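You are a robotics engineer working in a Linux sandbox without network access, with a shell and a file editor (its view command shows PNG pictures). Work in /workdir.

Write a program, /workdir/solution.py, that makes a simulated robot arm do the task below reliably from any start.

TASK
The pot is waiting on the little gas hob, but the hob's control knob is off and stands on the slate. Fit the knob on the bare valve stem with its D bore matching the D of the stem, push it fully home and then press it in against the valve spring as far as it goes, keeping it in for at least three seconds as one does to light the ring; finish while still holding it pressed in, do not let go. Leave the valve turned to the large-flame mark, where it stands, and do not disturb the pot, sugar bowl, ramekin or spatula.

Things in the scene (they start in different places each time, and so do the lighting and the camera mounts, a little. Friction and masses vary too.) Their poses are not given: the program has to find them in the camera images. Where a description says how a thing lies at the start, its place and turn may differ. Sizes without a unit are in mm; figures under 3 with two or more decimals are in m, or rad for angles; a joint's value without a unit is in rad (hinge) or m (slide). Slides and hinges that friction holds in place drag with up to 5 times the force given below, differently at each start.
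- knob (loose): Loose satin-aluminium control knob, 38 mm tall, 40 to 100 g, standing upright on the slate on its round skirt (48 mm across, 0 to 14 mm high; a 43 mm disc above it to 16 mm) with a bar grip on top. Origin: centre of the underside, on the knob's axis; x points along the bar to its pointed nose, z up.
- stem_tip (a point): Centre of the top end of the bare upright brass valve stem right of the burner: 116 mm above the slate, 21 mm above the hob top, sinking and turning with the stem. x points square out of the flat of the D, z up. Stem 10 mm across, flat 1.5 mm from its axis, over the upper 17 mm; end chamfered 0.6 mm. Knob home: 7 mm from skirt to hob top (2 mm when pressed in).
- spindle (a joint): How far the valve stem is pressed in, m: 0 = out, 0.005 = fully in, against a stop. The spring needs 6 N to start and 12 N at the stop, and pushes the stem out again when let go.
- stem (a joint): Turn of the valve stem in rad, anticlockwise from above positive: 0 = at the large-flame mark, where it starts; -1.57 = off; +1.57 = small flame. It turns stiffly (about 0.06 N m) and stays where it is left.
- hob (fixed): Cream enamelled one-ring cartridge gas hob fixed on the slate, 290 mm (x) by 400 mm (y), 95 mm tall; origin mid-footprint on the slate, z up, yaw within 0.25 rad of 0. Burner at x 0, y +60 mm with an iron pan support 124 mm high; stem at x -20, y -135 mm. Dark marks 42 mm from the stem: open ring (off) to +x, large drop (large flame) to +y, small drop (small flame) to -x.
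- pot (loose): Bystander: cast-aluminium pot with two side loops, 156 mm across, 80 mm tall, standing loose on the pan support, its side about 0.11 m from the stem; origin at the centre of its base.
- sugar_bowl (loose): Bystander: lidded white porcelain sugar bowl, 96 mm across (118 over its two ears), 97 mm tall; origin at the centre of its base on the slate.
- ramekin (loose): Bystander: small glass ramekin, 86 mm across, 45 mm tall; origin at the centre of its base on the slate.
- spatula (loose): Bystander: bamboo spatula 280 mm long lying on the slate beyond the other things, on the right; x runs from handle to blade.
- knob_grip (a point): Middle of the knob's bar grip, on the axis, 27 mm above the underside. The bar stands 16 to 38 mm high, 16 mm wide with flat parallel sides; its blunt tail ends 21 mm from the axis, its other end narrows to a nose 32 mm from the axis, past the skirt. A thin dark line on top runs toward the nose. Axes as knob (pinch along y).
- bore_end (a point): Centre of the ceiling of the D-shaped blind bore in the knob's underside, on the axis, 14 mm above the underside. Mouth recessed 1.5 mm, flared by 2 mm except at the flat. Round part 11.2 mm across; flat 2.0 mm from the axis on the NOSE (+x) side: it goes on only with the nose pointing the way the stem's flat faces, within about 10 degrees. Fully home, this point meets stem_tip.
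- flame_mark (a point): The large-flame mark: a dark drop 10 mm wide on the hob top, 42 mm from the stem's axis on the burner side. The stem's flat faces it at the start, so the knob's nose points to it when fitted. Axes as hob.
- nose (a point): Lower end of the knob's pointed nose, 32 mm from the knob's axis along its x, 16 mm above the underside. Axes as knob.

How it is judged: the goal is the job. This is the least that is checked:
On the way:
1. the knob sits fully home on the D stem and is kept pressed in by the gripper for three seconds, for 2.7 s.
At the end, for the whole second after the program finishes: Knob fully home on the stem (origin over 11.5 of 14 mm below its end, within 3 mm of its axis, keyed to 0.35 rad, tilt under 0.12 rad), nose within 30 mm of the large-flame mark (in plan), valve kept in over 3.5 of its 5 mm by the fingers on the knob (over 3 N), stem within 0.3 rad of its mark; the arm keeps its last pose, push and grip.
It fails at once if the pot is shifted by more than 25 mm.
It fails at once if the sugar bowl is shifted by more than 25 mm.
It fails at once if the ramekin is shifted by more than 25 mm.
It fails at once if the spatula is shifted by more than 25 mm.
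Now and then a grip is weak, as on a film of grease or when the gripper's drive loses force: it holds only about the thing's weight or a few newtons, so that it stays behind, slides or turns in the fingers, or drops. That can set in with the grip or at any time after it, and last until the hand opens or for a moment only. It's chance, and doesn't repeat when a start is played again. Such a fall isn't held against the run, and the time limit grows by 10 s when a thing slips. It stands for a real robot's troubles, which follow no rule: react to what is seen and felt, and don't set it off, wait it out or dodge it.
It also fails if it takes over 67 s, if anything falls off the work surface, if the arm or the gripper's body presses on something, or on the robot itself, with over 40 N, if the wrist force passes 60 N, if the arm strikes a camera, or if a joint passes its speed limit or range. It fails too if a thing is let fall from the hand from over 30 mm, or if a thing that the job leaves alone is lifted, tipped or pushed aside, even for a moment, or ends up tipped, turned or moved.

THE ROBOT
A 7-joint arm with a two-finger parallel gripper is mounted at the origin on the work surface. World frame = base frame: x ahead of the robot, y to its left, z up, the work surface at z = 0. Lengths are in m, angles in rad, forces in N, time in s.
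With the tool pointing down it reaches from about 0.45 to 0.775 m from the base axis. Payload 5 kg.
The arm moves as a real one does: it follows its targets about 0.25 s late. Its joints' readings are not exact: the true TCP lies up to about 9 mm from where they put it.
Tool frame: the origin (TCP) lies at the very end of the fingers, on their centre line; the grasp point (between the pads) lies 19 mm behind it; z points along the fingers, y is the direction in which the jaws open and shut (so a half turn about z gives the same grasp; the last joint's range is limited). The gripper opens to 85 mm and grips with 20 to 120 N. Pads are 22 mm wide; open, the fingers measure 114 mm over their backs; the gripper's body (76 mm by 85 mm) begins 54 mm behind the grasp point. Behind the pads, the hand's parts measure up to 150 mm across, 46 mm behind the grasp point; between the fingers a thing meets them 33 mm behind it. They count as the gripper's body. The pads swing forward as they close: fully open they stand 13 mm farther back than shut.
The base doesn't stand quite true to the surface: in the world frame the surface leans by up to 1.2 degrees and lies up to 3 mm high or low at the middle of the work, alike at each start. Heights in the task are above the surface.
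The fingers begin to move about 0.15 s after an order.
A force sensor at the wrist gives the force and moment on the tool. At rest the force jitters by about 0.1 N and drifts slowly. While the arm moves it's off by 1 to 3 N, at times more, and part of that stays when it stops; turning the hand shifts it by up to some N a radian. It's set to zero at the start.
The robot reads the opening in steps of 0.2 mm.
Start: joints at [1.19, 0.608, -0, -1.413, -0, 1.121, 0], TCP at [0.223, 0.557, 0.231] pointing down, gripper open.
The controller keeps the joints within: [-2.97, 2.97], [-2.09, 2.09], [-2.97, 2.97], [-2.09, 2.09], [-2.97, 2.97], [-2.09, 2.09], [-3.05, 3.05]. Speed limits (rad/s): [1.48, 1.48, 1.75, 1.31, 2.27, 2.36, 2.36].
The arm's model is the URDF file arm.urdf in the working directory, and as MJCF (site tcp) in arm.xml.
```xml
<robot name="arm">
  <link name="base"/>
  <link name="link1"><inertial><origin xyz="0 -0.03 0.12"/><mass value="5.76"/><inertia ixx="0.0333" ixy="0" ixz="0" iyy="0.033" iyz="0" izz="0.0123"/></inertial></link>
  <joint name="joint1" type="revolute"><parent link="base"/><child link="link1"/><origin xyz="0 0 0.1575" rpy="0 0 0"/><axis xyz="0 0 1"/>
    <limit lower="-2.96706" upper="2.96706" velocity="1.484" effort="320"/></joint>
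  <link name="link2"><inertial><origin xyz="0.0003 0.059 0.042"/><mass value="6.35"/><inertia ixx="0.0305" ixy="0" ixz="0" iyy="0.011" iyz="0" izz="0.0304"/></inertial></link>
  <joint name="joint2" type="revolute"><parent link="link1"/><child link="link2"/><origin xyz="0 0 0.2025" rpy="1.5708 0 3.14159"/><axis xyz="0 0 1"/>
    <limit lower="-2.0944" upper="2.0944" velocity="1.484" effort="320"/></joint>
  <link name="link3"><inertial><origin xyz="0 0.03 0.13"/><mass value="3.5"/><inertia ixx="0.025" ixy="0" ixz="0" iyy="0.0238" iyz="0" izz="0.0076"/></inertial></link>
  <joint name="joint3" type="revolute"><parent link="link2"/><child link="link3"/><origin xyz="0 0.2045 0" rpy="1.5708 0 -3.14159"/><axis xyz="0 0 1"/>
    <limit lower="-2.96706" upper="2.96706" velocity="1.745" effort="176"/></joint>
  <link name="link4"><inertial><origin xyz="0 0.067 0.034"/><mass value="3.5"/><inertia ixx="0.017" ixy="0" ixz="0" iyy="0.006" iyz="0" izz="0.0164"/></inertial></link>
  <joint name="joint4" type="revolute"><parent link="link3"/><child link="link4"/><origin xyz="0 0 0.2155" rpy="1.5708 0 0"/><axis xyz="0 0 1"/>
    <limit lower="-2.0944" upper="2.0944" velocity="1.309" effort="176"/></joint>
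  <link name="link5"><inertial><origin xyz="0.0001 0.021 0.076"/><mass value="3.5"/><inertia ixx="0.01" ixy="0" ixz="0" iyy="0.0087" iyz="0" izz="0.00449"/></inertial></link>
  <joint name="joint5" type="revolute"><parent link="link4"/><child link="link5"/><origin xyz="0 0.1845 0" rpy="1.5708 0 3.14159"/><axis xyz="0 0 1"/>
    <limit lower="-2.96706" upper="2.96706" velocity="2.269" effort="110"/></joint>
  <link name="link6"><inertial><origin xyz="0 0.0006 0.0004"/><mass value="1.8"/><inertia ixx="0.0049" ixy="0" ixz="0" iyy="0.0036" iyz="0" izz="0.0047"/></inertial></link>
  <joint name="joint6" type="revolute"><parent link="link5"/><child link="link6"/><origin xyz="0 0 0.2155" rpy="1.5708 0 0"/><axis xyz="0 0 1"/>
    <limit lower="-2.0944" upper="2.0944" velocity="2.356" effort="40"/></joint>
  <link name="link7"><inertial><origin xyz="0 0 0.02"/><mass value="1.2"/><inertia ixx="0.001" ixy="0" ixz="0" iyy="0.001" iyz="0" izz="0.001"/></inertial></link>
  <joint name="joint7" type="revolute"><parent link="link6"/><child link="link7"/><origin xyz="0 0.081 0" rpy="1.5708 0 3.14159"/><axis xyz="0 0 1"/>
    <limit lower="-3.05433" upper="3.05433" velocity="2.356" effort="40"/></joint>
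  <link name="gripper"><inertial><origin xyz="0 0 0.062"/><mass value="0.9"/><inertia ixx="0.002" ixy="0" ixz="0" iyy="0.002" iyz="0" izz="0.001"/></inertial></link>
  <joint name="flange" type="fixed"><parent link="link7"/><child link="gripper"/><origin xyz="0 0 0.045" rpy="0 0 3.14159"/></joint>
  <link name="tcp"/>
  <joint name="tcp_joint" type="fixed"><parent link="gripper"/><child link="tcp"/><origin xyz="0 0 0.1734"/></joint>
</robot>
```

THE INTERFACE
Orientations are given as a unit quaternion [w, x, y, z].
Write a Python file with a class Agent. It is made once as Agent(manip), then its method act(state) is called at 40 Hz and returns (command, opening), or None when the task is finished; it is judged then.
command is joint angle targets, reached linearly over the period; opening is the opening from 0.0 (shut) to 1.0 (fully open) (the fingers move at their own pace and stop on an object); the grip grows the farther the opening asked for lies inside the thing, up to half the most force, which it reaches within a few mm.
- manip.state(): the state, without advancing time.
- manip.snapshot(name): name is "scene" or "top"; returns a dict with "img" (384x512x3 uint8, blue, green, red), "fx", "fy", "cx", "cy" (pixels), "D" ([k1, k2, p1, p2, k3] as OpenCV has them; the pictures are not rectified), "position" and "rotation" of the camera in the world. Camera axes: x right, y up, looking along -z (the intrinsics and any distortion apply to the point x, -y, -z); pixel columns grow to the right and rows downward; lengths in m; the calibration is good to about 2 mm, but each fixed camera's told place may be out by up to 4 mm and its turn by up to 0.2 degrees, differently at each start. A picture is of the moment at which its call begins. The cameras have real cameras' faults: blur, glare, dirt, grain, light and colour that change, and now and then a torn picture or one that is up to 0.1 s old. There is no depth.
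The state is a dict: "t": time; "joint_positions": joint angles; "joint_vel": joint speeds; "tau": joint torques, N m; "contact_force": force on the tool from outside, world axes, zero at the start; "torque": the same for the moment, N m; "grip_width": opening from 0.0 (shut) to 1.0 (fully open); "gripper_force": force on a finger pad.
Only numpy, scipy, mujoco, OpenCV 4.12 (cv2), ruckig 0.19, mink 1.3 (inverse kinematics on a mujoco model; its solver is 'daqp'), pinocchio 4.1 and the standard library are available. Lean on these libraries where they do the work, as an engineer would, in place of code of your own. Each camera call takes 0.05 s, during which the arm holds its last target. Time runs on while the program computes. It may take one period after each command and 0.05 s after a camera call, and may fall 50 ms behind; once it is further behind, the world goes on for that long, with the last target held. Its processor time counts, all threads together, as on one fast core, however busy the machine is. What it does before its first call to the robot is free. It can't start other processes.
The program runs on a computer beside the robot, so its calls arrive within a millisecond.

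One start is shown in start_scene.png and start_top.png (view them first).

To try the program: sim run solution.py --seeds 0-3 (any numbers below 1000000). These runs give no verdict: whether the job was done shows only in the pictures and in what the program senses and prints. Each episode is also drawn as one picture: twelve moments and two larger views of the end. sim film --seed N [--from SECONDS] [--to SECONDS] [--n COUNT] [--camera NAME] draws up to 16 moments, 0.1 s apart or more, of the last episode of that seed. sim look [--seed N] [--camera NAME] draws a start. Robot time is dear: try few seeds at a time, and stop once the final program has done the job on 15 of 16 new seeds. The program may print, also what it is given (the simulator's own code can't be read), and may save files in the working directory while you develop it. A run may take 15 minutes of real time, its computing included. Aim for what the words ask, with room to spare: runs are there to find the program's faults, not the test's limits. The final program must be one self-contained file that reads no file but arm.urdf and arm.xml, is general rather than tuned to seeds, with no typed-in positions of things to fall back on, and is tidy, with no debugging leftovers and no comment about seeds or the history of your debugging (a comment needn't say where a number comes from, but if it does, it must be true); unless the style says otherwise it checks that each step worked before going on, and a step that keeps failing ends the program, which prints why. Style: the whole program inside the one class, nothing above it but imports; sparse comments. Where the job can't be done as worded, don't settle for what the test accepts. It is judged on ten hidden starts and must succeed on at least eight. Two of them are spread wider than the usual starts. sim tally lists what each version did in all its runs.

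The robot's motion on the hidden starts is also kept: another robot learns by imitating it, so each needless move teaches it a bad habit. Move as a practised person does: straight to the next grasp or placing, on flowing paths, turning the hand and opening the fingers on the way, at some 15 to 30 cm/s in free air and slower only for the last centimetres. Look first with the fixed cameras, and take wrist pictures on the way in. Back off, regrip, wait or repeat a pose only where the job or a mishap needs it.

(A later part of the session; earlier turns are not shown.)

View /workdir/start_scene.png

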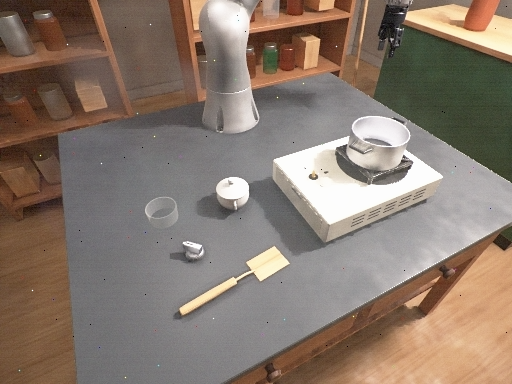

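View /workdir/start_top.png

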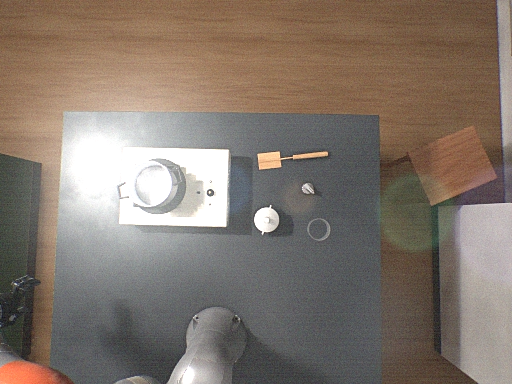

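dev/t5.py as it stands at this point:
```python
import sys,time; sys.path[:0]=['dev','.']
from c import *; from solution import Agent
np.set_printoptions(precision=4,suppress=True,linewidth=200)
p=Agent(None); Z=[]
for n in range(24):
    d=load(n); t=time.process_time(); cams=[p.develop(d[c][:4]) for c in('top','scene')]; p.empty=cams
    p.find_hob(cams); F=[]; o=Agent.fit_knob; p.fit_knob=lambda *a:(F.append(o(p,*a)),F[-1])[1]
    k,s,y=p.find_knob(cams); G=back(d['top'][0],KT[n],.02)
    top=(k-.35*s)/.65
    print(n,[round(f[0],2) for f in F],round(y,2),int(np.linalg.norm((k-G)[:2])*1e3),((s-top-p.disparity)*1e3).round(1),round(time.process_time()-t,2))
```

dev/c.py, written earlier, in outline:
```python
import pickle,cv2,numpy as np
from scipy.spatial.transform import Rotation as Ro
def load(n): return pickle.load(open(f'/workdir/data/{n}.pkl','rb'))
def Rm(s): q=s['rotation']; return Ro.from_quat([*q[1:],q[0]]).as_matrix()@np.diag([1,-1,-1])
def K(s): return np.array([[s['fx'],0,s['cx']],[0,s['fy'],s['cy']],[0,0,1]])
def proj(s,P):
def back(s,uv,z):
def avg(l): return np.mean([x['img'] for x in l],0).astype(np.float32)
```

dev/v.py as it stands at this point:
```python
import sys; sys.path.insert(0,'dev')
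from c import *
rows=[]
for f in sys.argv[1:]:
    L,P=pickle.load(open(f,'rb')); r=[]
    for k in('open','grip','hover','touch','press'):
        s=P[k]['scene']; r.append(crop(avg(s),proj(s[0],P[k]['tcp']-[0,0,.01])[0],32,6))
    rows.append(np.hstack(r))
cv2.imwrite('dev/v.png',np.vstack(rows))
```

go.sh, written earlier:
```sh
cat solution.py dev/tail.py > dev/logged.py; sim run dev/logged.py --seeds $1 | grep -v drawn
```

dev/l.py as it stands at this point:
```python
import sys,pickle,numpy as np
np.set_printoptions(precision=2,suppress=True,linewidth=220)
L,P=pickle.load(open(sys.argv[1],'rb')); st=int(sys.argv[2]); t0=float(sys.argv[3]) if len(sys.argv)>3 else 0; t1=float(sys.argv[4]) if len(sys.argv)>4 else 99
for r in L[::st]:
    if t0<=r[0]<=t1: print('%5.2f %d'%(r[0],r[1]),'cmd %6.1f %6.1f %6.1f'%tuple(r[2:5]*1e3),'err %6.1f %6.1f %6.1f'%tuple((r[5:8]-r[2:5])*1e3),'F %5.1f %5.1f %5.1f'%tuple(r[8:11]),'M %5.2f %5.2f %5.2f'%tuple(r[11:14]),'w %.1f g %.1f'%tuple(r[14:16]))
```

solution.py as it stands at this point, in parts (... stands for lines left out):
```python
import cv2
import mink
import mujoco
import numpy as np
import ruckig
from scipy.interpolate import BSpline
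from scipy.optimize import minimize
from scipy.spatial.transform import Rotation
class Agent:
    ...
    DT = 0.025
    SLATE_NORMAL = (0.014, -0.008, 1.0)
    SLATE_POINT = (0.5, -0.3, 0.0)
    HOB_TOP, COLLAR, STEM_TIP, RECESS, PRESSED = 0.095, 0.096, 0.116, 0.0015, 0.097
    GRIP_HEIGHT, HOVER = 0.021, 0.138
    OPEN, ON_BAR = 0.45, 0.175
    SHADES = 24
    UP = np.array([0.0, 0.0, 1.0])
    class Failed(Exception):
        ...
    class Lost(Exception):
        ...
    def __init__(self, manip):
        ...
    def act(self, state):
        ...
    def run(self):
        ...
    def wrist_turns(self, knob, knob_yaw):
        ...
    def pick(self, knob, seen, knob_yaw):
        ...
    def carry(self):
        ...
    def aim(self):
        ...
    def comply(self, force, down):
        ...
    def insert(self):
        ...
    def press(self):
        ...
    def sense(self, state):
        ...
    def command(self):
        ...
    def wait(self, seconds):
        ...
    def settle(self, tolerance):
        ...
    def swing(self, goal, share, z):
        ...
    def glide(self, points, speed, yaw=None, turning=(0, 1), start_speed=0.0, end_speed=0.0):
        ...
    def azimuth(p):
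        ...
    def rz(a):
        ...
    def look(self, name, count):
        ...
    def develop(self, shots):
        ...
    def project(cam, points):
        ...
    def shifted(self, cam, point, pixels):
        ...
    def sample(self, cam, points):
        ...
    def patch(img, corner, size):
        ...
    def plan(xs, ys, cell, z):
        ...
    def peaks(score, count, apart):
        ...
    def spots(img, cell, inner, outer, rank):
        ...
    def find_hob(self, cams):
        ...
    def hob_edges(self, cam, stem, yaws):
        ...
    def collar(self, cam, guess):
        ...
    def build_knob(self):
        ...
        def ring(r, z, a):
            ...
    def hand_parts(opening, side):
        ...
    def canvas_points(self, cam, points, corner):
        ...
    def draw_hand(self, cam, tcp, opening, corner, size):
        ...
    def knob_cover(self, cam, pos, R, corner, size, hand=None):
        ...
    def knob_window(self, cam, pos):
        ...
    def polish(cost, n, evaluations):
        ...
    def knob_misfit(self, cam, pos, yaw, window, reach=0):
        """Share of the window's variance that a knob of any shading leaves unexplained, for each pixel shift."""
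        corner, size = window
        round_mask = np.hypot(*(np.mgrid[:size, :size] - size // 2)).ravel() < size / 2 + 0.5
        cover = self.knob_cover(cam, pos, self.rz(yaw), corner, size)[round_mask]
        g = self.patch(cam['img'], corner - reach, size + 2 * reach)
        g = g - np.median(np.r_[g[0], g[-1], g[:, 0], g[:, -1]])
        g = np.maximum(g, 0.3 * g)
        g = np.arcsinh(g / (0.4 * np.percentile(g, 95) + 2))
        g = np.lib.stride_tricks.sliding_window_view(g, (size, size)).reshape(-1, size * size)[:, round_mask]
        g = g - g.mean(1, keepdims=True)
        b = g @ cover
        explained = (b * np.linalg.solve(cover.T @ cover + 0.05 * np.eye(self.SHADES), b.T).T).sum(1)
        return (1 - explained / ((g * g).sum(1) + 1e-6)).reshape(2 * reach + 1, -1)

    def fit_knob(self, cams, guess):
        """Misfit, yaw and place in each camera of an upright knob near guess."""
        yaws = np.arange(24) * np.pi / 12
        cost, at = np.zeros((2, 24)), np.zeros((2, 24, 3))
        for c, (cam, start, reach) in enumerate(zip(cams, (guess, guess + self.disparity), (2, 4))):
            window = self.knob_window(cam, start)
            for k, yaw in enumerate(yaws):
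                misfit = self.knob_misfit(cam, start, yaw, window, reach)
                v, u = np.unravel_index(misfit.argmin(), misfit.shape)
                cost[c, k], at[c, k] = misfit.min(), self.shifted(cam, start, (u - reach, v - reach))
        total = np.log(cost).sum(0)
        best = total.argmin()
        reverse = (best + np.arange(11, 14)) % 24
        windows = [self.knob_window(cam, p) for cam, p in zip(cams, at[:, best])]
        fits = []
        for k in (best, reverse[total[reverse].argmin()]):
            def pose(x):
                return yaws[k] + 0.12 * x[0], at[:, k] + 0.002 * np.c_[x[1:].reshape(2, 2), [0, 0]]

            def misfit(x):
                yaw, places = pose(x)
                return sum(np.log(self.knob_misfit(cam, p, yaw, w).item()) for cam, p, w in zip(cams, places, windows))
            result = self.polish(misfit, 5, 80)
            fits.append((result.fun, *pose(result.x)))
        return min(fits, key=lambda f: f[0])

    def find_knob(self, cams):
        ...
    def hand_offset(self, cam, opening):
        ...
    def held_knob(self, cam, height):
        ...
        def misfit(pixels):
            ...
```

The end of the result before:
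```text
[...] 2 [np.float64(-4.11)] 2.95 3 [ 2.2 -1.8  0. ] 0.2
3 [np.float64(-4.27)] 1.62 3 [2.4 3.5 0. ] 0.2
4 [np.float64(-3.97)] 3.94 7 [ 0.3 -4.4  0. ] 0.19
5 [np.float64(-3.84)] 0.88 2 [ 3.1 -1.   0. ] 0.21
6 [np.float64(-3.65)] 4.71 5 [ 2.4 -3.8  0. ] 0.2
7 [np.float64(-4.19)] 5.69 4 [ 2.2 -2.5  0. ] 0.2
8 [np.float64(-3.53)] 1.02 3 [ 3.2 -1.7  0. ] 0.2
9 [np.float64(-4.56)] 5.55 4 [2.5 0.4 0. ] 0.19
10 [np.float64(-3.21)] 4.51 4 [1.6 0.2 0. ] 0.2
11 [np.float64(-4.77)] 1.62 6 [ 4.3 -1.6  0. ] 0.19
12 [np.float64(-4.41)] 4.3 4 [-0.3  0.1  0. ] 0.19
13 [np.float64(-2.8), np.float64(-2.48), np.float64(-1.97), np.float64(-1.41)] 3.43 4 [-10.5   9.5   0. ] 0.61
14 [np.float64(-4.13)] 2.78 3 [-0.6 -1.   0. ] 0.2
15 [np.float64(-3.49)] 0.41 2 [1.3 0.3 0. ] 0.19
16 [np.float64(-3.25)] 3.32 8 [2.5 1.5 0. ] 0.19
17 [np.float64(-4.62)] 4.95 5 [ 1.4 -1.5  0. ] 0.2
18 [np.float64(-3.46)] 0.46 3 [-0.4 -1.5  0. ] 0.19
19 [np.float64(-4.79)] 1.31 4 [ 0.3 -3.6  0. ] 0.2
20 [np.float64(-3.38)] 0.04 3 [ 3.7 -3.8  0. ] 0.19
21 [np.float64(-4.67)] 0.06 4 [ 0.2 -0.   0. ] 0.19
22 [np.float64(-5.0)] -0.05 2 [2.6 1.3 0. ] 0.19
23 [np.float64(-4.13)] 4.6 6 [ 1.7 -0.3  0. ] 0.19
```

```bash
cd /workdir; python - <<'E'
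s=open('solution.py').read()
s=s.replace("""        round_mask = np.hypot(*(np.mgrid[:size, :size] - size // 2)).ravel() < size / 2 + 0.5
        cover = self.knob_cover(cam, pos, self.rz(yaw), corner, size)[round_mask]
""","""        u, v = (np.mgrid[:size, :size].reshape(2, -1) - size // 2) / (size / 2)
        inside = np.hypot(u, v) < 1
        cover = self.knob_cover(cam, pos, self.rz(yaw), corner, size)
        cover = np.c_[cover, cover[:, :1] * np.c_[u, v]][inside]
""").replace("[:, round_mask]","[:, inside]").replace("0.05 * np.eye(self.SHADES), b.T)","0.05 * np.eye(b.shape[1]), b.T)")
s=s.replace("""(2, 4))):
            window = self.knob_window(cam, start)
""","""(2, 3))):
            window = self.knob_window(cam, start)
            doubt = 1 + 0.025 * (np.mgrid[-reach:reach + 1, -reach:reach + 1] ** 2).sum(0)
""").replace("window, reach)\n                v, u","window, reach) * doubt\n                v, u")
open('solution.py','w').write(s)
E
OMP_NUM_THREADS=1 python dev/t5.py; bash dev/go.sh 0-3
```

```text
0 [np.float64(-5.46)] 6.0 5 [ 1.3 -2.2  0. ] 0.22
1 [np.float64(-4.4)] 1.81 5 [ 1.2 -1.4  0. ] 0.22
2 [np.float64(-4.34)] 2.95 3 [ 2.3 -0.9  0. ] 0.21
3 [np.float64(-4.34)] 1.62 3 [2.5 3.5 0. ] 0.22
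4 [np.float64(-4.15)] 3.95 7 [ 0.7 -3.6  0. ] 0.21
5 [np.float64(-4.65)] 0.86 2 [ 2.3 -1.4  0. ] 0.22
6 [np.float64(-4.23)] 4.72 5 [ 4.6 -2.9  0. ] 0.21
7 [np.float64(-4.38)] 5.68 4 [ 2.  -1.8  0. ] 0.21
8 [np.float64(-3.86)] 1.02 3 [ 3.6 -1.6  0. ] 0.21
9 [np.float64(-4.79)] 5.57 4 [3.2 0.2 0. ] 0.21
10 [np.float64(-4.01)] 4.53 6 [-0.1 -2.6  0. ] 0.21
11 [np.float64(-4.96)] 1.62 6 [ 4.2 -2.3  0. ] 0.21
12 [np.float64(-4.58)] 4.29 4 [0.6 0.5 0. ] 0.2
13 [np.float64(-2.97), np.float64(-2.55), np.float64(-1.73), np.float64(-1.46)] 3.35 3 [ 2.5 -1.7  0. ] 0.7
14 [np.float64(-4.39)] 2.76 3 [-0.2 -1.7  0. ] 0.21
15 [np.float64(-3.64)] 0.4 3 [1.  0.9 0. ] 0.2
16 [np.float64(-3.36)] 3.36 8 [2.4 0.7 0. ] 0.2
17 [np.float64(-4.97)] 4.95 5 [ 1.4 -1.5  0. ] 0.21
18 [np.float64(-3.66)] 0.45 3 [-0.5 -1.6  0. ] 0.21
19 [np.float64(-4.9)] 1.3 4 [ 1.  -2.9  0. ] 0.21
20 [np.float64(-3.94)] 0.04 3 [ 5.4 -3.   0. ] 0.2
21 [np.float64(-4.7)] 0.06 5 [ 0.6 -0.1  0. ] 0.2
22 [np.float64(-5.16)] -0.04 2 [2.5 1.2 0. ] 0.21
23 [np.float64(-4.18)] 4.6 6 [ 1.8 -0.2  0. ] 0.21
seed 0: ran (18.86 s, 0.26 s of it while the program computed)
  peaks (forces smoothed over 0.04 s; joint_speed as a share of its limit): {'wrist_N': 24.75, 'joint_speed': 0.4}
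  printed:
    knob -5.50 yaw 6.00 [ 0.536 -0.36   0.   ] 0.00 pick/glide; hand [-3.9  4.1] hand [-5.7  4.6] hand [-4.2  4.6] 7.16 carry/glide; 10.03 aim/settle; hand [-13.3  17.6] held [ -6.6   4.4 -21.5]  11.21 insert; 12.73 press; The knob is home and held pressed in.
    17.41 ; 
     data/r_5193_39.pkl end-aim [-0.5 -0.2] height 97.6 F [-0.3 -0.2 22.8] err [ 4.5 -4.6  0.4]
seed 1: ran (22.0 s, 0.25 s of it while the program computed)
  peaks (forces smoothed over 0.04 s; joint_speed as a share of its limit): {'wrist_N': 39.07, 'joint_speed': 0.39}
  printed:
    knob -4.46 yaw 1.79 [ 0.673 -0.237  0.   ] 0.00 pick/glide; hand [0.6 8.3] hand [2.2 7.9] hand [0.7 8.4] 6.92 carry/glide; 9.60 aim/settle; hand [-8.8 19.3] held [-30.7  40.7 -19.3]  11.57 insert; 13.10 press; The knob is home and held pressed in.
    20.55 ; 
     data/r_5819_583.pkl end-aim [-0.1  0. ] height 74.9 F [-0.8 -0.1 22. ] err [-1.7 -7.8 -1.8]
seed 2: ran (18.87 s, 0.23 s of it while the program computed)
  peaks (forces smoothed over 0.04 s; joint_speed as a share of its limit): {'wrist_N': 26.48, 'joint_speed': 0.74}
  printed:
    knob -4.33 yaw 2.95 [ 0.507 -0.322  0.   ] 0.00 pick/glide; hand [1.9 6.9] hand [1.9 6.9] hand [2.4 6.8] 6.92 carry/glide; 9.62 aim/settle; hand [-5.9 12.7] held [  1.6  12.7 -21.9]  10.82 insert; 12.78 press; The knob is home and held pressed in.
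    17.43 ; 
     data/r_5078_37.pkl end-aim [-1.3 -1.6] height 97.5 F [ 0.2  0.1 21.9] err [-1.2 -7.   0.8]
seed 3: ran (25.76 s, 0.23 s of it while the program computed)
  peaks (forces smoothed over 0.04 s; joint_speed as a share of its limit): {'wrist_N': 26.11, 'joint_speed': 0.36}
  printed:
    knob -4.36 yaw 1.59 [ 0.443 -0.248  0.   ] 0.00 pick/glide; hand [-0.2  6. ] hand [0.2 5.5] hand [0.2 5.5] 6.61 carry/glide; 8.98 aim/settle; hand [-2.3  9.2] held [ -4.1  10.9 -20.8]  10.16 insert; 19.56 press; The knob is home and held pressed in.
    24.31 ; 
     data/r_5306_-123.pkl end-aim [-6.3  5.4] height 97.0 F [ 0.2  0.3 22.3] err [-0.5 -5.4 -0.4]
4 run
```

```bash
cd /workdir; cat > dev/l.py <<'E'
import sys,pickle,numpy as np
L,*_=pickle.load(open(sys.argv[1],'rb')); st=int(sys.argv[2]); t0=float(sys.argv[3]) if len(sys.argv)>3 else 0; t1=float(sys.argv[4]) if len(sys.argv)>4 else 99
for r in L[::st]:
    tag=r[1]; r=np.array([r[0],0,*r[2:]])
    if t0<=r[0]<=t1: print('%5.2f %-12s'%(r[0],tag[:12]),'cmd %6.1f %6.1f %6.1f'%tuple(r[2:5]*1e3),'h %5.1f'%((r[7]-r[17])*1e3),'err %5.1f %5.1f %5.1f'%tuple((r[5:8]-r[2:5])*1e3),'F %5.1f %5.1f %5.1f'%tuple(r[8:11]),'M %5.2f %5.2f %5.2f'%tuple(r[11:14]),'w %.1f g %.1f'%tuple(r[14:16]))
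E
python dev/l.py data/r_5819_583.pkl 8 6 18;  python dev/l.py data/r_5306_-123.pkl 10 10 21
cat > dev/v.py <<'E'
import sys; sys.path[:0]=['dev','.']
from c import *; from solution import Agent
p=Agent(None); T=[]
for f in sys.argv[1:]:
    L,looks,notes,K_=pickle.load(open(f,'rb'))
    for t,name,who,shots,tcp,yaw,held in looks:
        if who in('aim','act','press'):
            cam=p.develop(shots); uv=p.project(cam,tcp-[0,0,.01]); im=crop(avg(shots),uv,28,7)
            n=[r for tt,r in notes if abs(tt-t)<.01]
            if n:
                pos=n[0][0] if isinstance(n[0],tuple) else n[0]; a=np.linspace(0,6.283,30)
                q=(p.project(cam,np.c_[.024*np.cos(a),.024*np.sin(a),0*a]+pos)-(uv.astype(int)-27)+.5)*7-.5; cv2.polylines(im,[np.int32(q)],True,(0,0,255),1)
            cv2.putText(im,f[7:-4]+' %.1f'%t,(5,20),0,.6,(0,255,255),2); T.append(im)
T+=[T[0]*0]*(-len(T)%4)
cv2.imwrite('dev/v.png',np.vstack([np.hstack(T[i:i+4]) for i in range(0,len(T),4)]))
E
python dev/v.py data/r_*.pkl
```

View /workdir/dev/v.png

```text
 6.00 pick/glide   cmd  676.2 -253.9   35.8 h  58.3 err  -0.3   3.0  22.4 F  -2.6   0.4   0.6 M -0.01 -0.02 -0.02 w 38.2 g 0.0
 6.20 pick/glide   cmd  676.2 -253.9   21.2 h  41.2 err   0.0   0.6  20.0 F  -2.1   2.0   0.4 M -0.02 -0.00 -0.03 w 38.2 g 0.0
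 6.40 pick/settle  cmd  676.2 -253.9   19.2 h  26.5 err  -0.0   0.1   7.3 F  -1.8   1.8  -0.1 M -0.00 -0.00 -0.04 w 38.2 g 0.0
 6.60 pick/wait    cmd  676.2 -253.9   19.2 h  20.8 err  -0.0   0.0   1.6 F  -1.4   1.6  -0.3 M -0.01 -0.02 -0.03 w 38.2 g 0.0
 6.80 pick/wait    cmd  676.2 -253.9   19.2 h  19.6 err   0.0  -0.0   0.3 F  -4.3   2.4  14.1 M  0.13  0.60 -0.04 w 14.4 g 59.9
 7.00 carry/glide  cmd  676.2 -253.9   19.7 h   0.4 err   0.1  -0.1  -0.1 F  -2.4   1.8   7.2 M  0.04  0.24 -0.05 w 14.4 g 60.9
 7.20 carry/glide  cmd  676.2 -253.9   31.6 h   0.8 err  -0.1  -0.0 -11.5 F  -1.9   1.4  -1.1 M  0.01 -0.00 -0.04 w 15.7 g 7.2
 7.40 carry/glide  cmd  676.2 -253.9   63.1 h  10.1 err  -0.1   0.1 -33.7 F  -1.6   1.0  -1.5 M  0.00 -0.01 -0.04 w 15.7 g 5.1
 7.60 carry/glide  cmd  676.2 -253.9  106.5 h  36.1 err   0.1  -0.0 -51.2 F  -1.7   1.5  -1.1 M  0.01  0.00 -0.03 w 0.2 g 0.0
 7.80 carry/glide  cmd  674.1 -247.1  149.1 h  75.0 err   2.5  -6.9 -54.9 F  -2.5   1.0   1.0 M -0.01 -0.02 -0.04 w 0.0 g 0.0
 8.00 carry/glide  cmd  662.8 -211.5  170.6 h 115.9 err  11.8 -36.0 -35.4 F  -1.8   0.5   1.3 M -0.06 -0.03 -0.04 w 0.0 g 0.0
 8.20 carry/glide  cmd  649.7 -169.9  175.0 h 142.9 err  16.7 -50.3 -12.9 F  -1.4   2.0   0.2 M -0.02 -0.02 -0.03 w 0.0 g 0.0
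 8.40 carry/glide  cmd  636.5 -127.9  175.5 h 153.1 err  18.0 -53.8  -3.1 F  -0.9   1.1   0.8 M  0.00 -0.01 -0.03 w 0.0 g 0.0
 8.60 carry/glide  cmd  623.2  -86.0  174.7 h 155.7 err  18.2 -54.4   0.2 F  -2.2   2.5  -0.6 M -0.01 -0.01 -0.03 w 0.0 g 0.0
 8.80 carry/glide  cmd  610.0  -44.1  172.6 h 155.5 err  18.2 -54.4   2.2 F  -1.5   0.8  -0.1 M -0.01 -0.00 -0.04 w 0.0 g 0.0
 9.00 carry/glide  cmd  596.8   -2.3  169.2 h 153.9 err  18.1 -54.3   3.9 F  -1.8   0.8  -0.3 M  0.00  0.00 -0.01 w 0.0 g 0.0
 9.20 carry/glide  cmd  585.7   32.9  164.5 h 150.8 err  16.0 -47.8   5.6 F  -1.2   1.8   0.8 M  0.02  0.00 -0.03 w 0.0 g 0.0
 9.40 carry/glide  cmd  580.5   49.4  159.1 h 146.6 err   9.6 -28.1   6.7 F  -2.2   2.4  -0.7 M  0.06  0.01 -0.02 w 0.0 g 0.0
 9.60 aim/settle   cmd  580.2   50.5  157.2 h 141.6 err   2.9  -8.1   3.6 F  -2.0   2.6   0.2 M  0.06  0.01 -0.04 w 0.0 g 0.0
 9.80 aim/settle   cmd  580.2   50.5  157.2 h 138.8 err   0.6  -1.6   0.8 F  -2.1   1.3   0.5 M  0.01  0.01 -0.04 w 0.0 g 0.0
10.20 aim/glide    cmd  580.9   49.8  157.0 h 138.0 err  -0.7   0.6   0.2 F  -1.7   1.0   0.2 M  0.01  0.01 -0.02 w 0.0 g 0.0
10.40 aim/glide    cmd  586.0   44.7  155.4 h 137.8 err  -5.0   5.0   1.7 F  -1.8   1.7   0.1 M  0.01  0.02 -0.04 w 0.0 g 0.0
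10.60 aim/glide    cmd  591.5   39.2  153.4 h 136.5 err  -6.7   6.7   2.4 F  -1.2   1.5  -0.1 M  0.02  0.01 -0.03 w 0.0 g 0.0
10.80 aim/glide    cmd  597.0   33.8  151.2 h 134.7 err  -7.0   7.0   2.8 F  -2.1   1.8  -0.0 M  0.00  0.01 -0.03 w 0.0 g 0.0
11.00 aim/glide    cmd  602.3   28.5  148.6 h 132.6 err  -7.0   7.0   3.2 F  -1.8   1.0   0.1 M -0.00 -0.00 -0.04 w 0.0 g 0.0
11.20 aim/glide    cmd  607.5   23.3  145.4 h 130.1 err  -6.8   6.8   4.0 F  -1.8   1.5   0.3 M -0.01 -0.01 -0.03 w 0.0 g 0.0
11.40 aim/glide    cmd  611.8   19.1  140.6 h 127.0 err  -5.9   5.9   5.7 F  -1.4   1.4  -0.1 M  0.01  0.01 -0.03 w 0.0 g 0.0
11.60 insert       cmd  612.4   18.5  137.7 h 122.8 err  -2.1   2.1   4.3 F  -1.9   1.5  -0.0 M  0.00 -0.02 -0.02 w 0.0 g 0.0
11.80 insert       cmd  612.4   18.5  135.5 h 119.4 err  -0.5   0.4   3.2 F  -1.8   1.3  -0.1 M -0.00 -0.02 -0.05 w 0.0 g 0.0
12.00 insert       cmd  612.4   18.5  133.3 h 117.0 err  -0.1   0.1   2.9 F  -1.3   0.8  -0.3 M  0.00 -0.01 -0.02 w 0.0 g 0.0
12.20 insert       cmd  612.4   18.5  131.1 h 114.7 err  -0.0   0.0   2.9 F  -1.6   1.6  -0.1 M -0.00 -0.01 -0.02 w 0.0 g 0.0
12.40 insert       cmd  612.4   18.5  128.9 h 112.5 err   0.0   0.0   2.9 F  -1.7   1.0   0.4 M -0.00 -0.01 -0.04 w 0.0 g 0.0
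12.60 insert       cmd  612.4   18.5  126.7 h 110.3 err  -0.0   0.0   2.9 F  -1.8   1.5   0.6 M -0.01  0.01 -0.04 w 0.0 g 0.0
12.80 insert       cmd  612.4   18.5  124.5 h 108.1 err  -0.0  -0.0   2.9 F  -1.7   1.5   0.3 M -0.00 -0.01 -0.03 w 0.0 g 0.0
13.00 insert       cmd  612.4   18.5  122.3 h 105.9 err  -0.0  -0.0   2.9 F  -1.6   1.0   0.4 M -0.01 -0.01 -0.03 w 0.0 g 0.0
13.20 press        cmd  612.4   18.5  120.6 h 103.7 err   0.0   0.0   2.4 F  -1.9   1.1   0.4 M -0.00 -0.00 -0.02 w 0.0 g 0.0
13.40 press        cmd  612.4   18.5  119.2 h 101.9 err  -0.0   0.0   1.9 F  -1.7   1.3   0.3 M -0.00 -0.01 -0.03 w 0.0 g 0.0
13.60 press        cmd  612.4   18.5  117.8 h 100.4 err   0.0  -0.0   1.8 F  -1.6   1.4   0.3 M -0.01  0.01 -0.05 w 0.0 g 0.0
13.80 press        cmd  612.4   18.5  116.4 h  99.0 err  -0.0  -0.0   1.8 F  -1.5   1.5   0.1 M -0.00 -0.00 -0.03 w 0.0 g 0.0
14.00 press        cmd  612.4   18.5  115.0 h  97.6 err  -0.0  -0.0   1.8 F  -1.5   1.5   0.1 M  0.01 -0.00 -0.02 w 0.0 g 0.0
14.20 press        cmd  612.4   18.5  113.6 h  96.2 err  -0.0   0.0   1.8 F  -1.5   1.6   0.3 M -0.00 -0.01 -0.02 w 0.0 g 0.0
14.40 press        cmd  612.4   18.5  112.2 h  94.8 err   0.0  -0.0   1.8 F  -1.8   1.5   0.2 M -0.00  0.00 -0.03 w 0.0 g 0.0
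14.60 press        cmd  612.4   18.5  110.8 h  93.4 err   0.0  -0.0   1.8 F  -1.6   1.6  -0.0 M  0.00 -0.02 -0.04 w 0.0 g 0.0
14.80 press        cmd  612.4   18.5  109.4 h  92.0 err  -0.0   0.0   1.8 F  -1.8   1.6   0.0 M  0.00 -0.00 -0.03 w 0.0 g 0.0
15.00 press        cmd  612.4   18.5  108.0 h  90.6 err  -0.0  -0.0   1.8 F  -1.6   1.2   0.3 M -0.01 -0.02 -0.04 w 0.0 g 0.0
15.20 press        cmd  612.4   18.5  106.6 h  89.2 err  -0.0  -0.0   1.8 F  -1.7   1.1  -0.1 M -0.00  0.00 -0.01 w 0.0 g 0.0
15.40 press        cmd  612.4   18.5  105.2 h  87.8 err   0.0   0.0   1.8 F  -1.5   1.4   0.1 M -0.00 -0.00 -0.03 w 0.0 g 0.0
15.60 press        cmd  612.4   18.5  103.8 h  86.4 err   0.0   0.0   1.8 F  -1.8   1.1  -0.1 M -0.01 -0.00 -0.05 w 0.0 g 0.0
15.80 press        cmd  612.4   18.5  102.4 h  85.0 err   0.0  -0.0   1.8 F  -1.7   1.4  -0.3 M  0.01 -0.02 -0.04 w 0.0 g 0.0
16.00 press        cmd  612.4   18.5  101.0 h  83.6 err  -0.0   0.0   1.8 F  -1.9   1.1  -0.0 M -0.00  0.02 -0.04 w 0.0 g 0.0
16.20 press        cmd  612.4   18.5   99.6 h  82.2 err   0.0   0.0   1.8 F  -2.3   1.3   0.1 M -0.01 -0.01 -0.04 w 0.0 g 0.0
16.40 press        cmd  612.4   18.5   98.2 h  80.8 err   0.0   0.0   1.8 F  -1.7   1.2   0.1 M -0.01 -0.01 -0.03 w 0.0 g 0.0
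16.60 press        cmd  612.4   18.5   96.8 h  79.4 err  -0.0  -0.0   1.8 F  -1.9   1.4   0.0 M  0.01 -0.01 -0.03 w 0.0 g 0.0
16.80 press        cmd  612.4   18.5   95.4 h  78.0 err   0.0  -0.0   1.8 F  -1.9   1.3   0.1 M -0.01 -0.01 -0.03 w 0.0 g 0.0
17.00 press        cmd  612.4   18.5   94.0 h  76.6 err   0.0   0.0   1.8 F  -1.8   1.5   0.5 M -0.00  0.00 -0.04 w 0.0 g 0.0
17.20 press        cmd  612.4   18.5   92.6 h  75.2 err   0.0   0.0   1.8 F  -1.7   1.5   0.1 M  0.00  0.00 -0.02 w 0.0 g 0.0
17.40 press        cmd  611.9   18.5   92.6 h  74.8 err   0.6   0.0   1.4 F -11.3   1.2  33.9 M -0.05  2.08 -0.01 w 0.0 g 16.8
17.60 press        cmd  611.1   18.5   93.2 h  74.7 err   1.3   0.0   0.8 F  -9.3   1.0  36.6 M -0.07  1.63 -0.01 w 0.0 g 18.2
17.80 press        cmd  610.9   18.5   93.4 h  74.8 err   1.3   0.0   0.7 F  -1.1   1.4  23.7 M -0.04 -0.23 -0.03 w 0.0 g 11.8
18.00 press        cmd  611.2   18.5   93.4 h  74.9 err   0.9   0.0   0.8 F   3.6   1.6  16.7 M -0.03 -1.19 -0.03 w -0.0 g 8.2
10.23 insert       cmd  534.8  -22.2  138.5 h 123.0 err  -0.5   0.5   5.1 F  -0.4  -1.4  -1.0 M -0.01 -0.00  0.01 w 14.4 g 58.9
10.48 insert       cmd  534.8  -22.2  135.8 h 118.3 err  -0.1   0.1   3.2 F  -1.0  -0.8  -1.0 M -0.03 -0.01 -0.01 w 14.4 g 58.9
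10.73 insert       cmd  534.8  -22.2  133.0 h 115.3 err  -0.0   0.0   2.9 F  -0.1  -0.7  -1.3 M -0.03 -0.01 -0.01 w 14.4 g 58.9
10.98 insert       cmd  534.8  -22.2  132.8 h 113.0 err   0.0  -0.0   0.9 F  -1.8  -0.7   6.7 M  0.01  0.41  0.01 w 14.4 g 59.9
11.23 insert       cmd  534.8  -22.2  132.9 h 112.4 err   0.1  -0.0   0.2 F  -2.1  -1.0   7.4 M  0.02  0.44  0.01 w 14.4 g 60.0
11.48 insert       cmd  534.9  -22.2  133.0 h 112.5 err  -0.1  -0.0   0.1 F  -2.4  -0.8   7.3 M  0.01  0.45  0.01 w 14.4 g 60.0
11.73 insert       cmd  534.4  -21.5  133.2 h 112.6 err   0.5  -0.5   0.1 F  -2.0  -1.3   6.9 M -0.14  0.40  0.00 w 14.4 g 60.0
11.98 insert       cmd  533.6  -22.8  133.2 h 112.8 err   1.1   1.0   0.2 F   1.7  -0.8   6.7 M -0.08 -0.36  0.00 w 14.4 g 60.0
12.23 insert       cmd  534.8  -24.0  133.3 h 112.8 err  -0.7   1.3   0.2 F  -0.7   0.8   7.0 M  0.43  0.05 -0.01 w 14.4 g 60.0
12.48 insert       cmd  536.4  -23.6  133.3 h 112.8 err  -1.5  -0.1   0.1 F  -2.1   0.1   6.7 M  0.19  0.42 -0.01 w 14.4 g 60.0
12.73 insert       cmd  537.3  -22.2  133.3 h 112.8 err  -1.0  -1.4   0.2 F  -2.0  -1.5   6.7 M -0.17  0.40  0.02 w 14.4 g 60.0
12.98 insert       cmd  536.9  -20.5  133.3 h 112.9 err   0.3  -1.8   0.2 F  -0.7  -2.4   6.6 M -0.38  0.17  0.02 w 14.4 g 60.0
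13.23 insert       cmd  535.6  -19.3  133.3 h 112.9 err   1.5  -1.4   0.2 F   0.2  -2.5   6.5 M -0.37 -0.11  0.02 w 14.4 g 60.0
13.48 insert       cmd  533.9  -19.1  133.3 h 113.0 err   2.0  -0.5   0.3 F   1.4  -1.7   6.8 M -0.22 -0.30  0.00 w 14.4 g 60.0
13.73 insert       cmd  532.3  -19.8  133.3 h 113.0 err   2.0   0.5   0.3 F   1.2  -0.8   6.7 M -0.01 -0.35 -0.01 w 14.4 g 59.9
13.98 insert       cmd  531.3  -21.2  133.3 h 113.0 err   1.5   1.4   0.3 F   0.6   0.4   6.5 M  0.23 -0.28 -0.00 w 14.4 g 59.9
14.23 insert       cmd  531.0  -22.9  133.4 h 113.0 err   0.7   1.8   0.2 F   0.5   1.1   6.5 M  0.39 -0.15 -0.02 w 14.4 g 60.0
14.48 insert       cmd  531.6  -24.5  133.4 h 112.9 err  -0.2   1.9   0.2 F  -0.4   1.1   6.4 M  0.41  0.02 -0.01 w 14.4 g 59.9
14.73 insert       cmd  532.7  -25.8  133.4 h 112.9 err  -1.0   1.5   0.2 F  -1.5   1.3   6.8 M  0.40  0.21 -0.01 w 14.4 g 59.9
14.98 insert       cmd  534.3  -26.5  133.4 h 112.9 err  -1.5   0.9   0.2 F  -1.9   0.5   6.6 M  0.30  0.35 -0.00 w 14.4 g 60.0
15.23 insert       cmd  536.1  -26.5  133.4 h 112.9 err  -1.8   0.1   0.2 F  -2.5  -0.5   6.4 M  0.15  0.42  0.02 w 14.4 g 60.0
15.48 insert       cmd  537.7  -25.8  133.4 h 112.9 err  -1.7  -0.6   0.2 F  -2.1  -0.8   6.5 M  0.01  0.46  0.01 w 14.4 g 60.0
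15.73 insert       cmd  538.9  -24.6  133.4 h 112.9 err  -1.3  -1.2   0.2 F  -1.5  -1.8   6.6 M -0.19  0.38  0.02 w 14.4 g 60.0
15.98 insert       cmd  539.7  -23.0  133.4 h 113.0 err  -0.8  -1.7   0.2 F  -1.1  -2.6   6.8 M -0.30  0.29  0.02 w 14.4 g 59.9
16.23 insert       cmd  539.8  -21.3  133.4 h 113.0 err  -0.1  -1.9   0.2 F  -0.5  -2.7   7.0 M -0.38  0.17  0.01 w 14.4 g 59.9
16.48 insert       cmd  539.3  -19.6  133.5 h 113.0 err   0.6  -1.9   0.2 F  -0.2  -2.5   6.7 M -0.39  0.01  0.02 w 14.4 g 60.0
16.73 insert       cmd  538.3  -18.2  133.5 h 113.0 err   1.2  -1.7   0.2 F   0.1  -2.5   6.2 M -0.38 -0.09  0.02 w 14.4 g 60.0
16.98 insert       cmd  536.9  -17.1  133.5 h 113.1 err   1.7  -1.3   0.3 F   0.5  -2.1   6.6 M -0.33 -0.20  0.01 w 14.4 g 59.9
17.23 insert       cmd  535.3  -16.6  133.5 h 113.1 err   2.0  -0.7   0.3 F   1.5  -1.6   6.7 M -0.22 -0.30  0.02 w 14.4 g 59.9
17.48 insert       cmd  533.5  -16.6  133.5 h 113.1 err   2.2  -0.1   0.3 F   1.3  -1.1   6.5 M -0.12 -0.33  0.00 w 14.4 g 59.9
17.73 insert       cmd  531.8  -17.1  133.5 h 113.1 err   2.1   0.4   0.3 F   1.3  -0.4   6.4 M -0.02 -0.34 -0.00 w 14.4 g 59.9
17.98 insert       cmd  530.4  -18.1  133.5 h 113.1 err   1.9   1.0   0.3 F   1.1  -0.2   6.1 M  0.10 -0.25  0.00 w 14.4 g 59.9
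18.23 insert       cmd  529.4  -19.3  133.5 h 112.9 err   1.0   1.5   0.1 F  -2.3   6.6   4.7 M  1.73  0.57 -0.03 w 14.4 g 59.7
18.48 insert       cmd  529.9  -17.5  132.1 h 112.9 err  -0.2  -0.5   1.4 F   0.1  10.5   2.9 M  2.68  0.06 -0.06 w 14.4 g 59.4
18.73 insert       cmd  529.4  -17.1  131.8 h 111.8 err   0.0  -0.1   0.6 F  -4.1   4.5   4.1 M  1.15  1.01 -0.02 w 14.4 g 59.6
18.98 insert       cmd  529.1  -16.9  129.1 h 110.7 err  -0.0  -0.2   2.2 F  -3.7   1.3   0.5 M  0.44  0.81 -0.01 w 14.4 g 59.0
19.23 insert       cmd  528.9  -16.9  126.3 h 108.4 err  -0.1  -0.1   2.7 F  -3.3  -0.7  -0.3 M  0.02  0.61  0.00 w 14.4 g 59.0
19.48 insert       cmd  528.8  -16.9  123.6 h 105.7 err  -0.1  -0.0   2.8 F  -2.2  -1.0  -0.5 M -0.05  0.44  0.00 w 14.4 g 59.0
19.73 press        cmd  528.8  -16.9  121.6 h 103.1 err  -0.1   0.0   2.1 F  -1.7  -0.8  -0.4 M -0.03  0.35  0.00 w 14.4 g 59.0
19.98 press        cmd  528.7  -16.8  120.3 h 101.2 err  -0.0  -0.0   1.6 F  -3.3  -0.3   6.2 M -0.02  0.66 -0.00 w 14.4 g 59.7
20.23 press        cmd  528.5  -16.8  119.3 h  99.9 err   0.1  -0.0   1.3 F  -3.0  -0.6   7.7 M -0.07  0.56  0.00 w 14.4 g 59.9
20.48 press        cmd  528.4  -16.8  118.4 h  98.9 err   0.2  -0.0   1.2 F  -2.5  -0.8   8.7 M -0.08  0.38  0.01 w 14.4 g 60.1
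20.73 press        cmd  528.4  -16.8  117.6 h  98.1 err   0.2  -0.0   1.1 F  -2.2  -0.9   9.7 M -0.08  0.30 -0.00 w 14.4 g 60.3
20.98 press        cmd  528.4  -16.8  116.9 h  97.3 err   0.2  -0.0   1.0 F  -1.8  -0.8  10.6 M -0.08  0.31 -0.01 w 14.4 g 60.4
```

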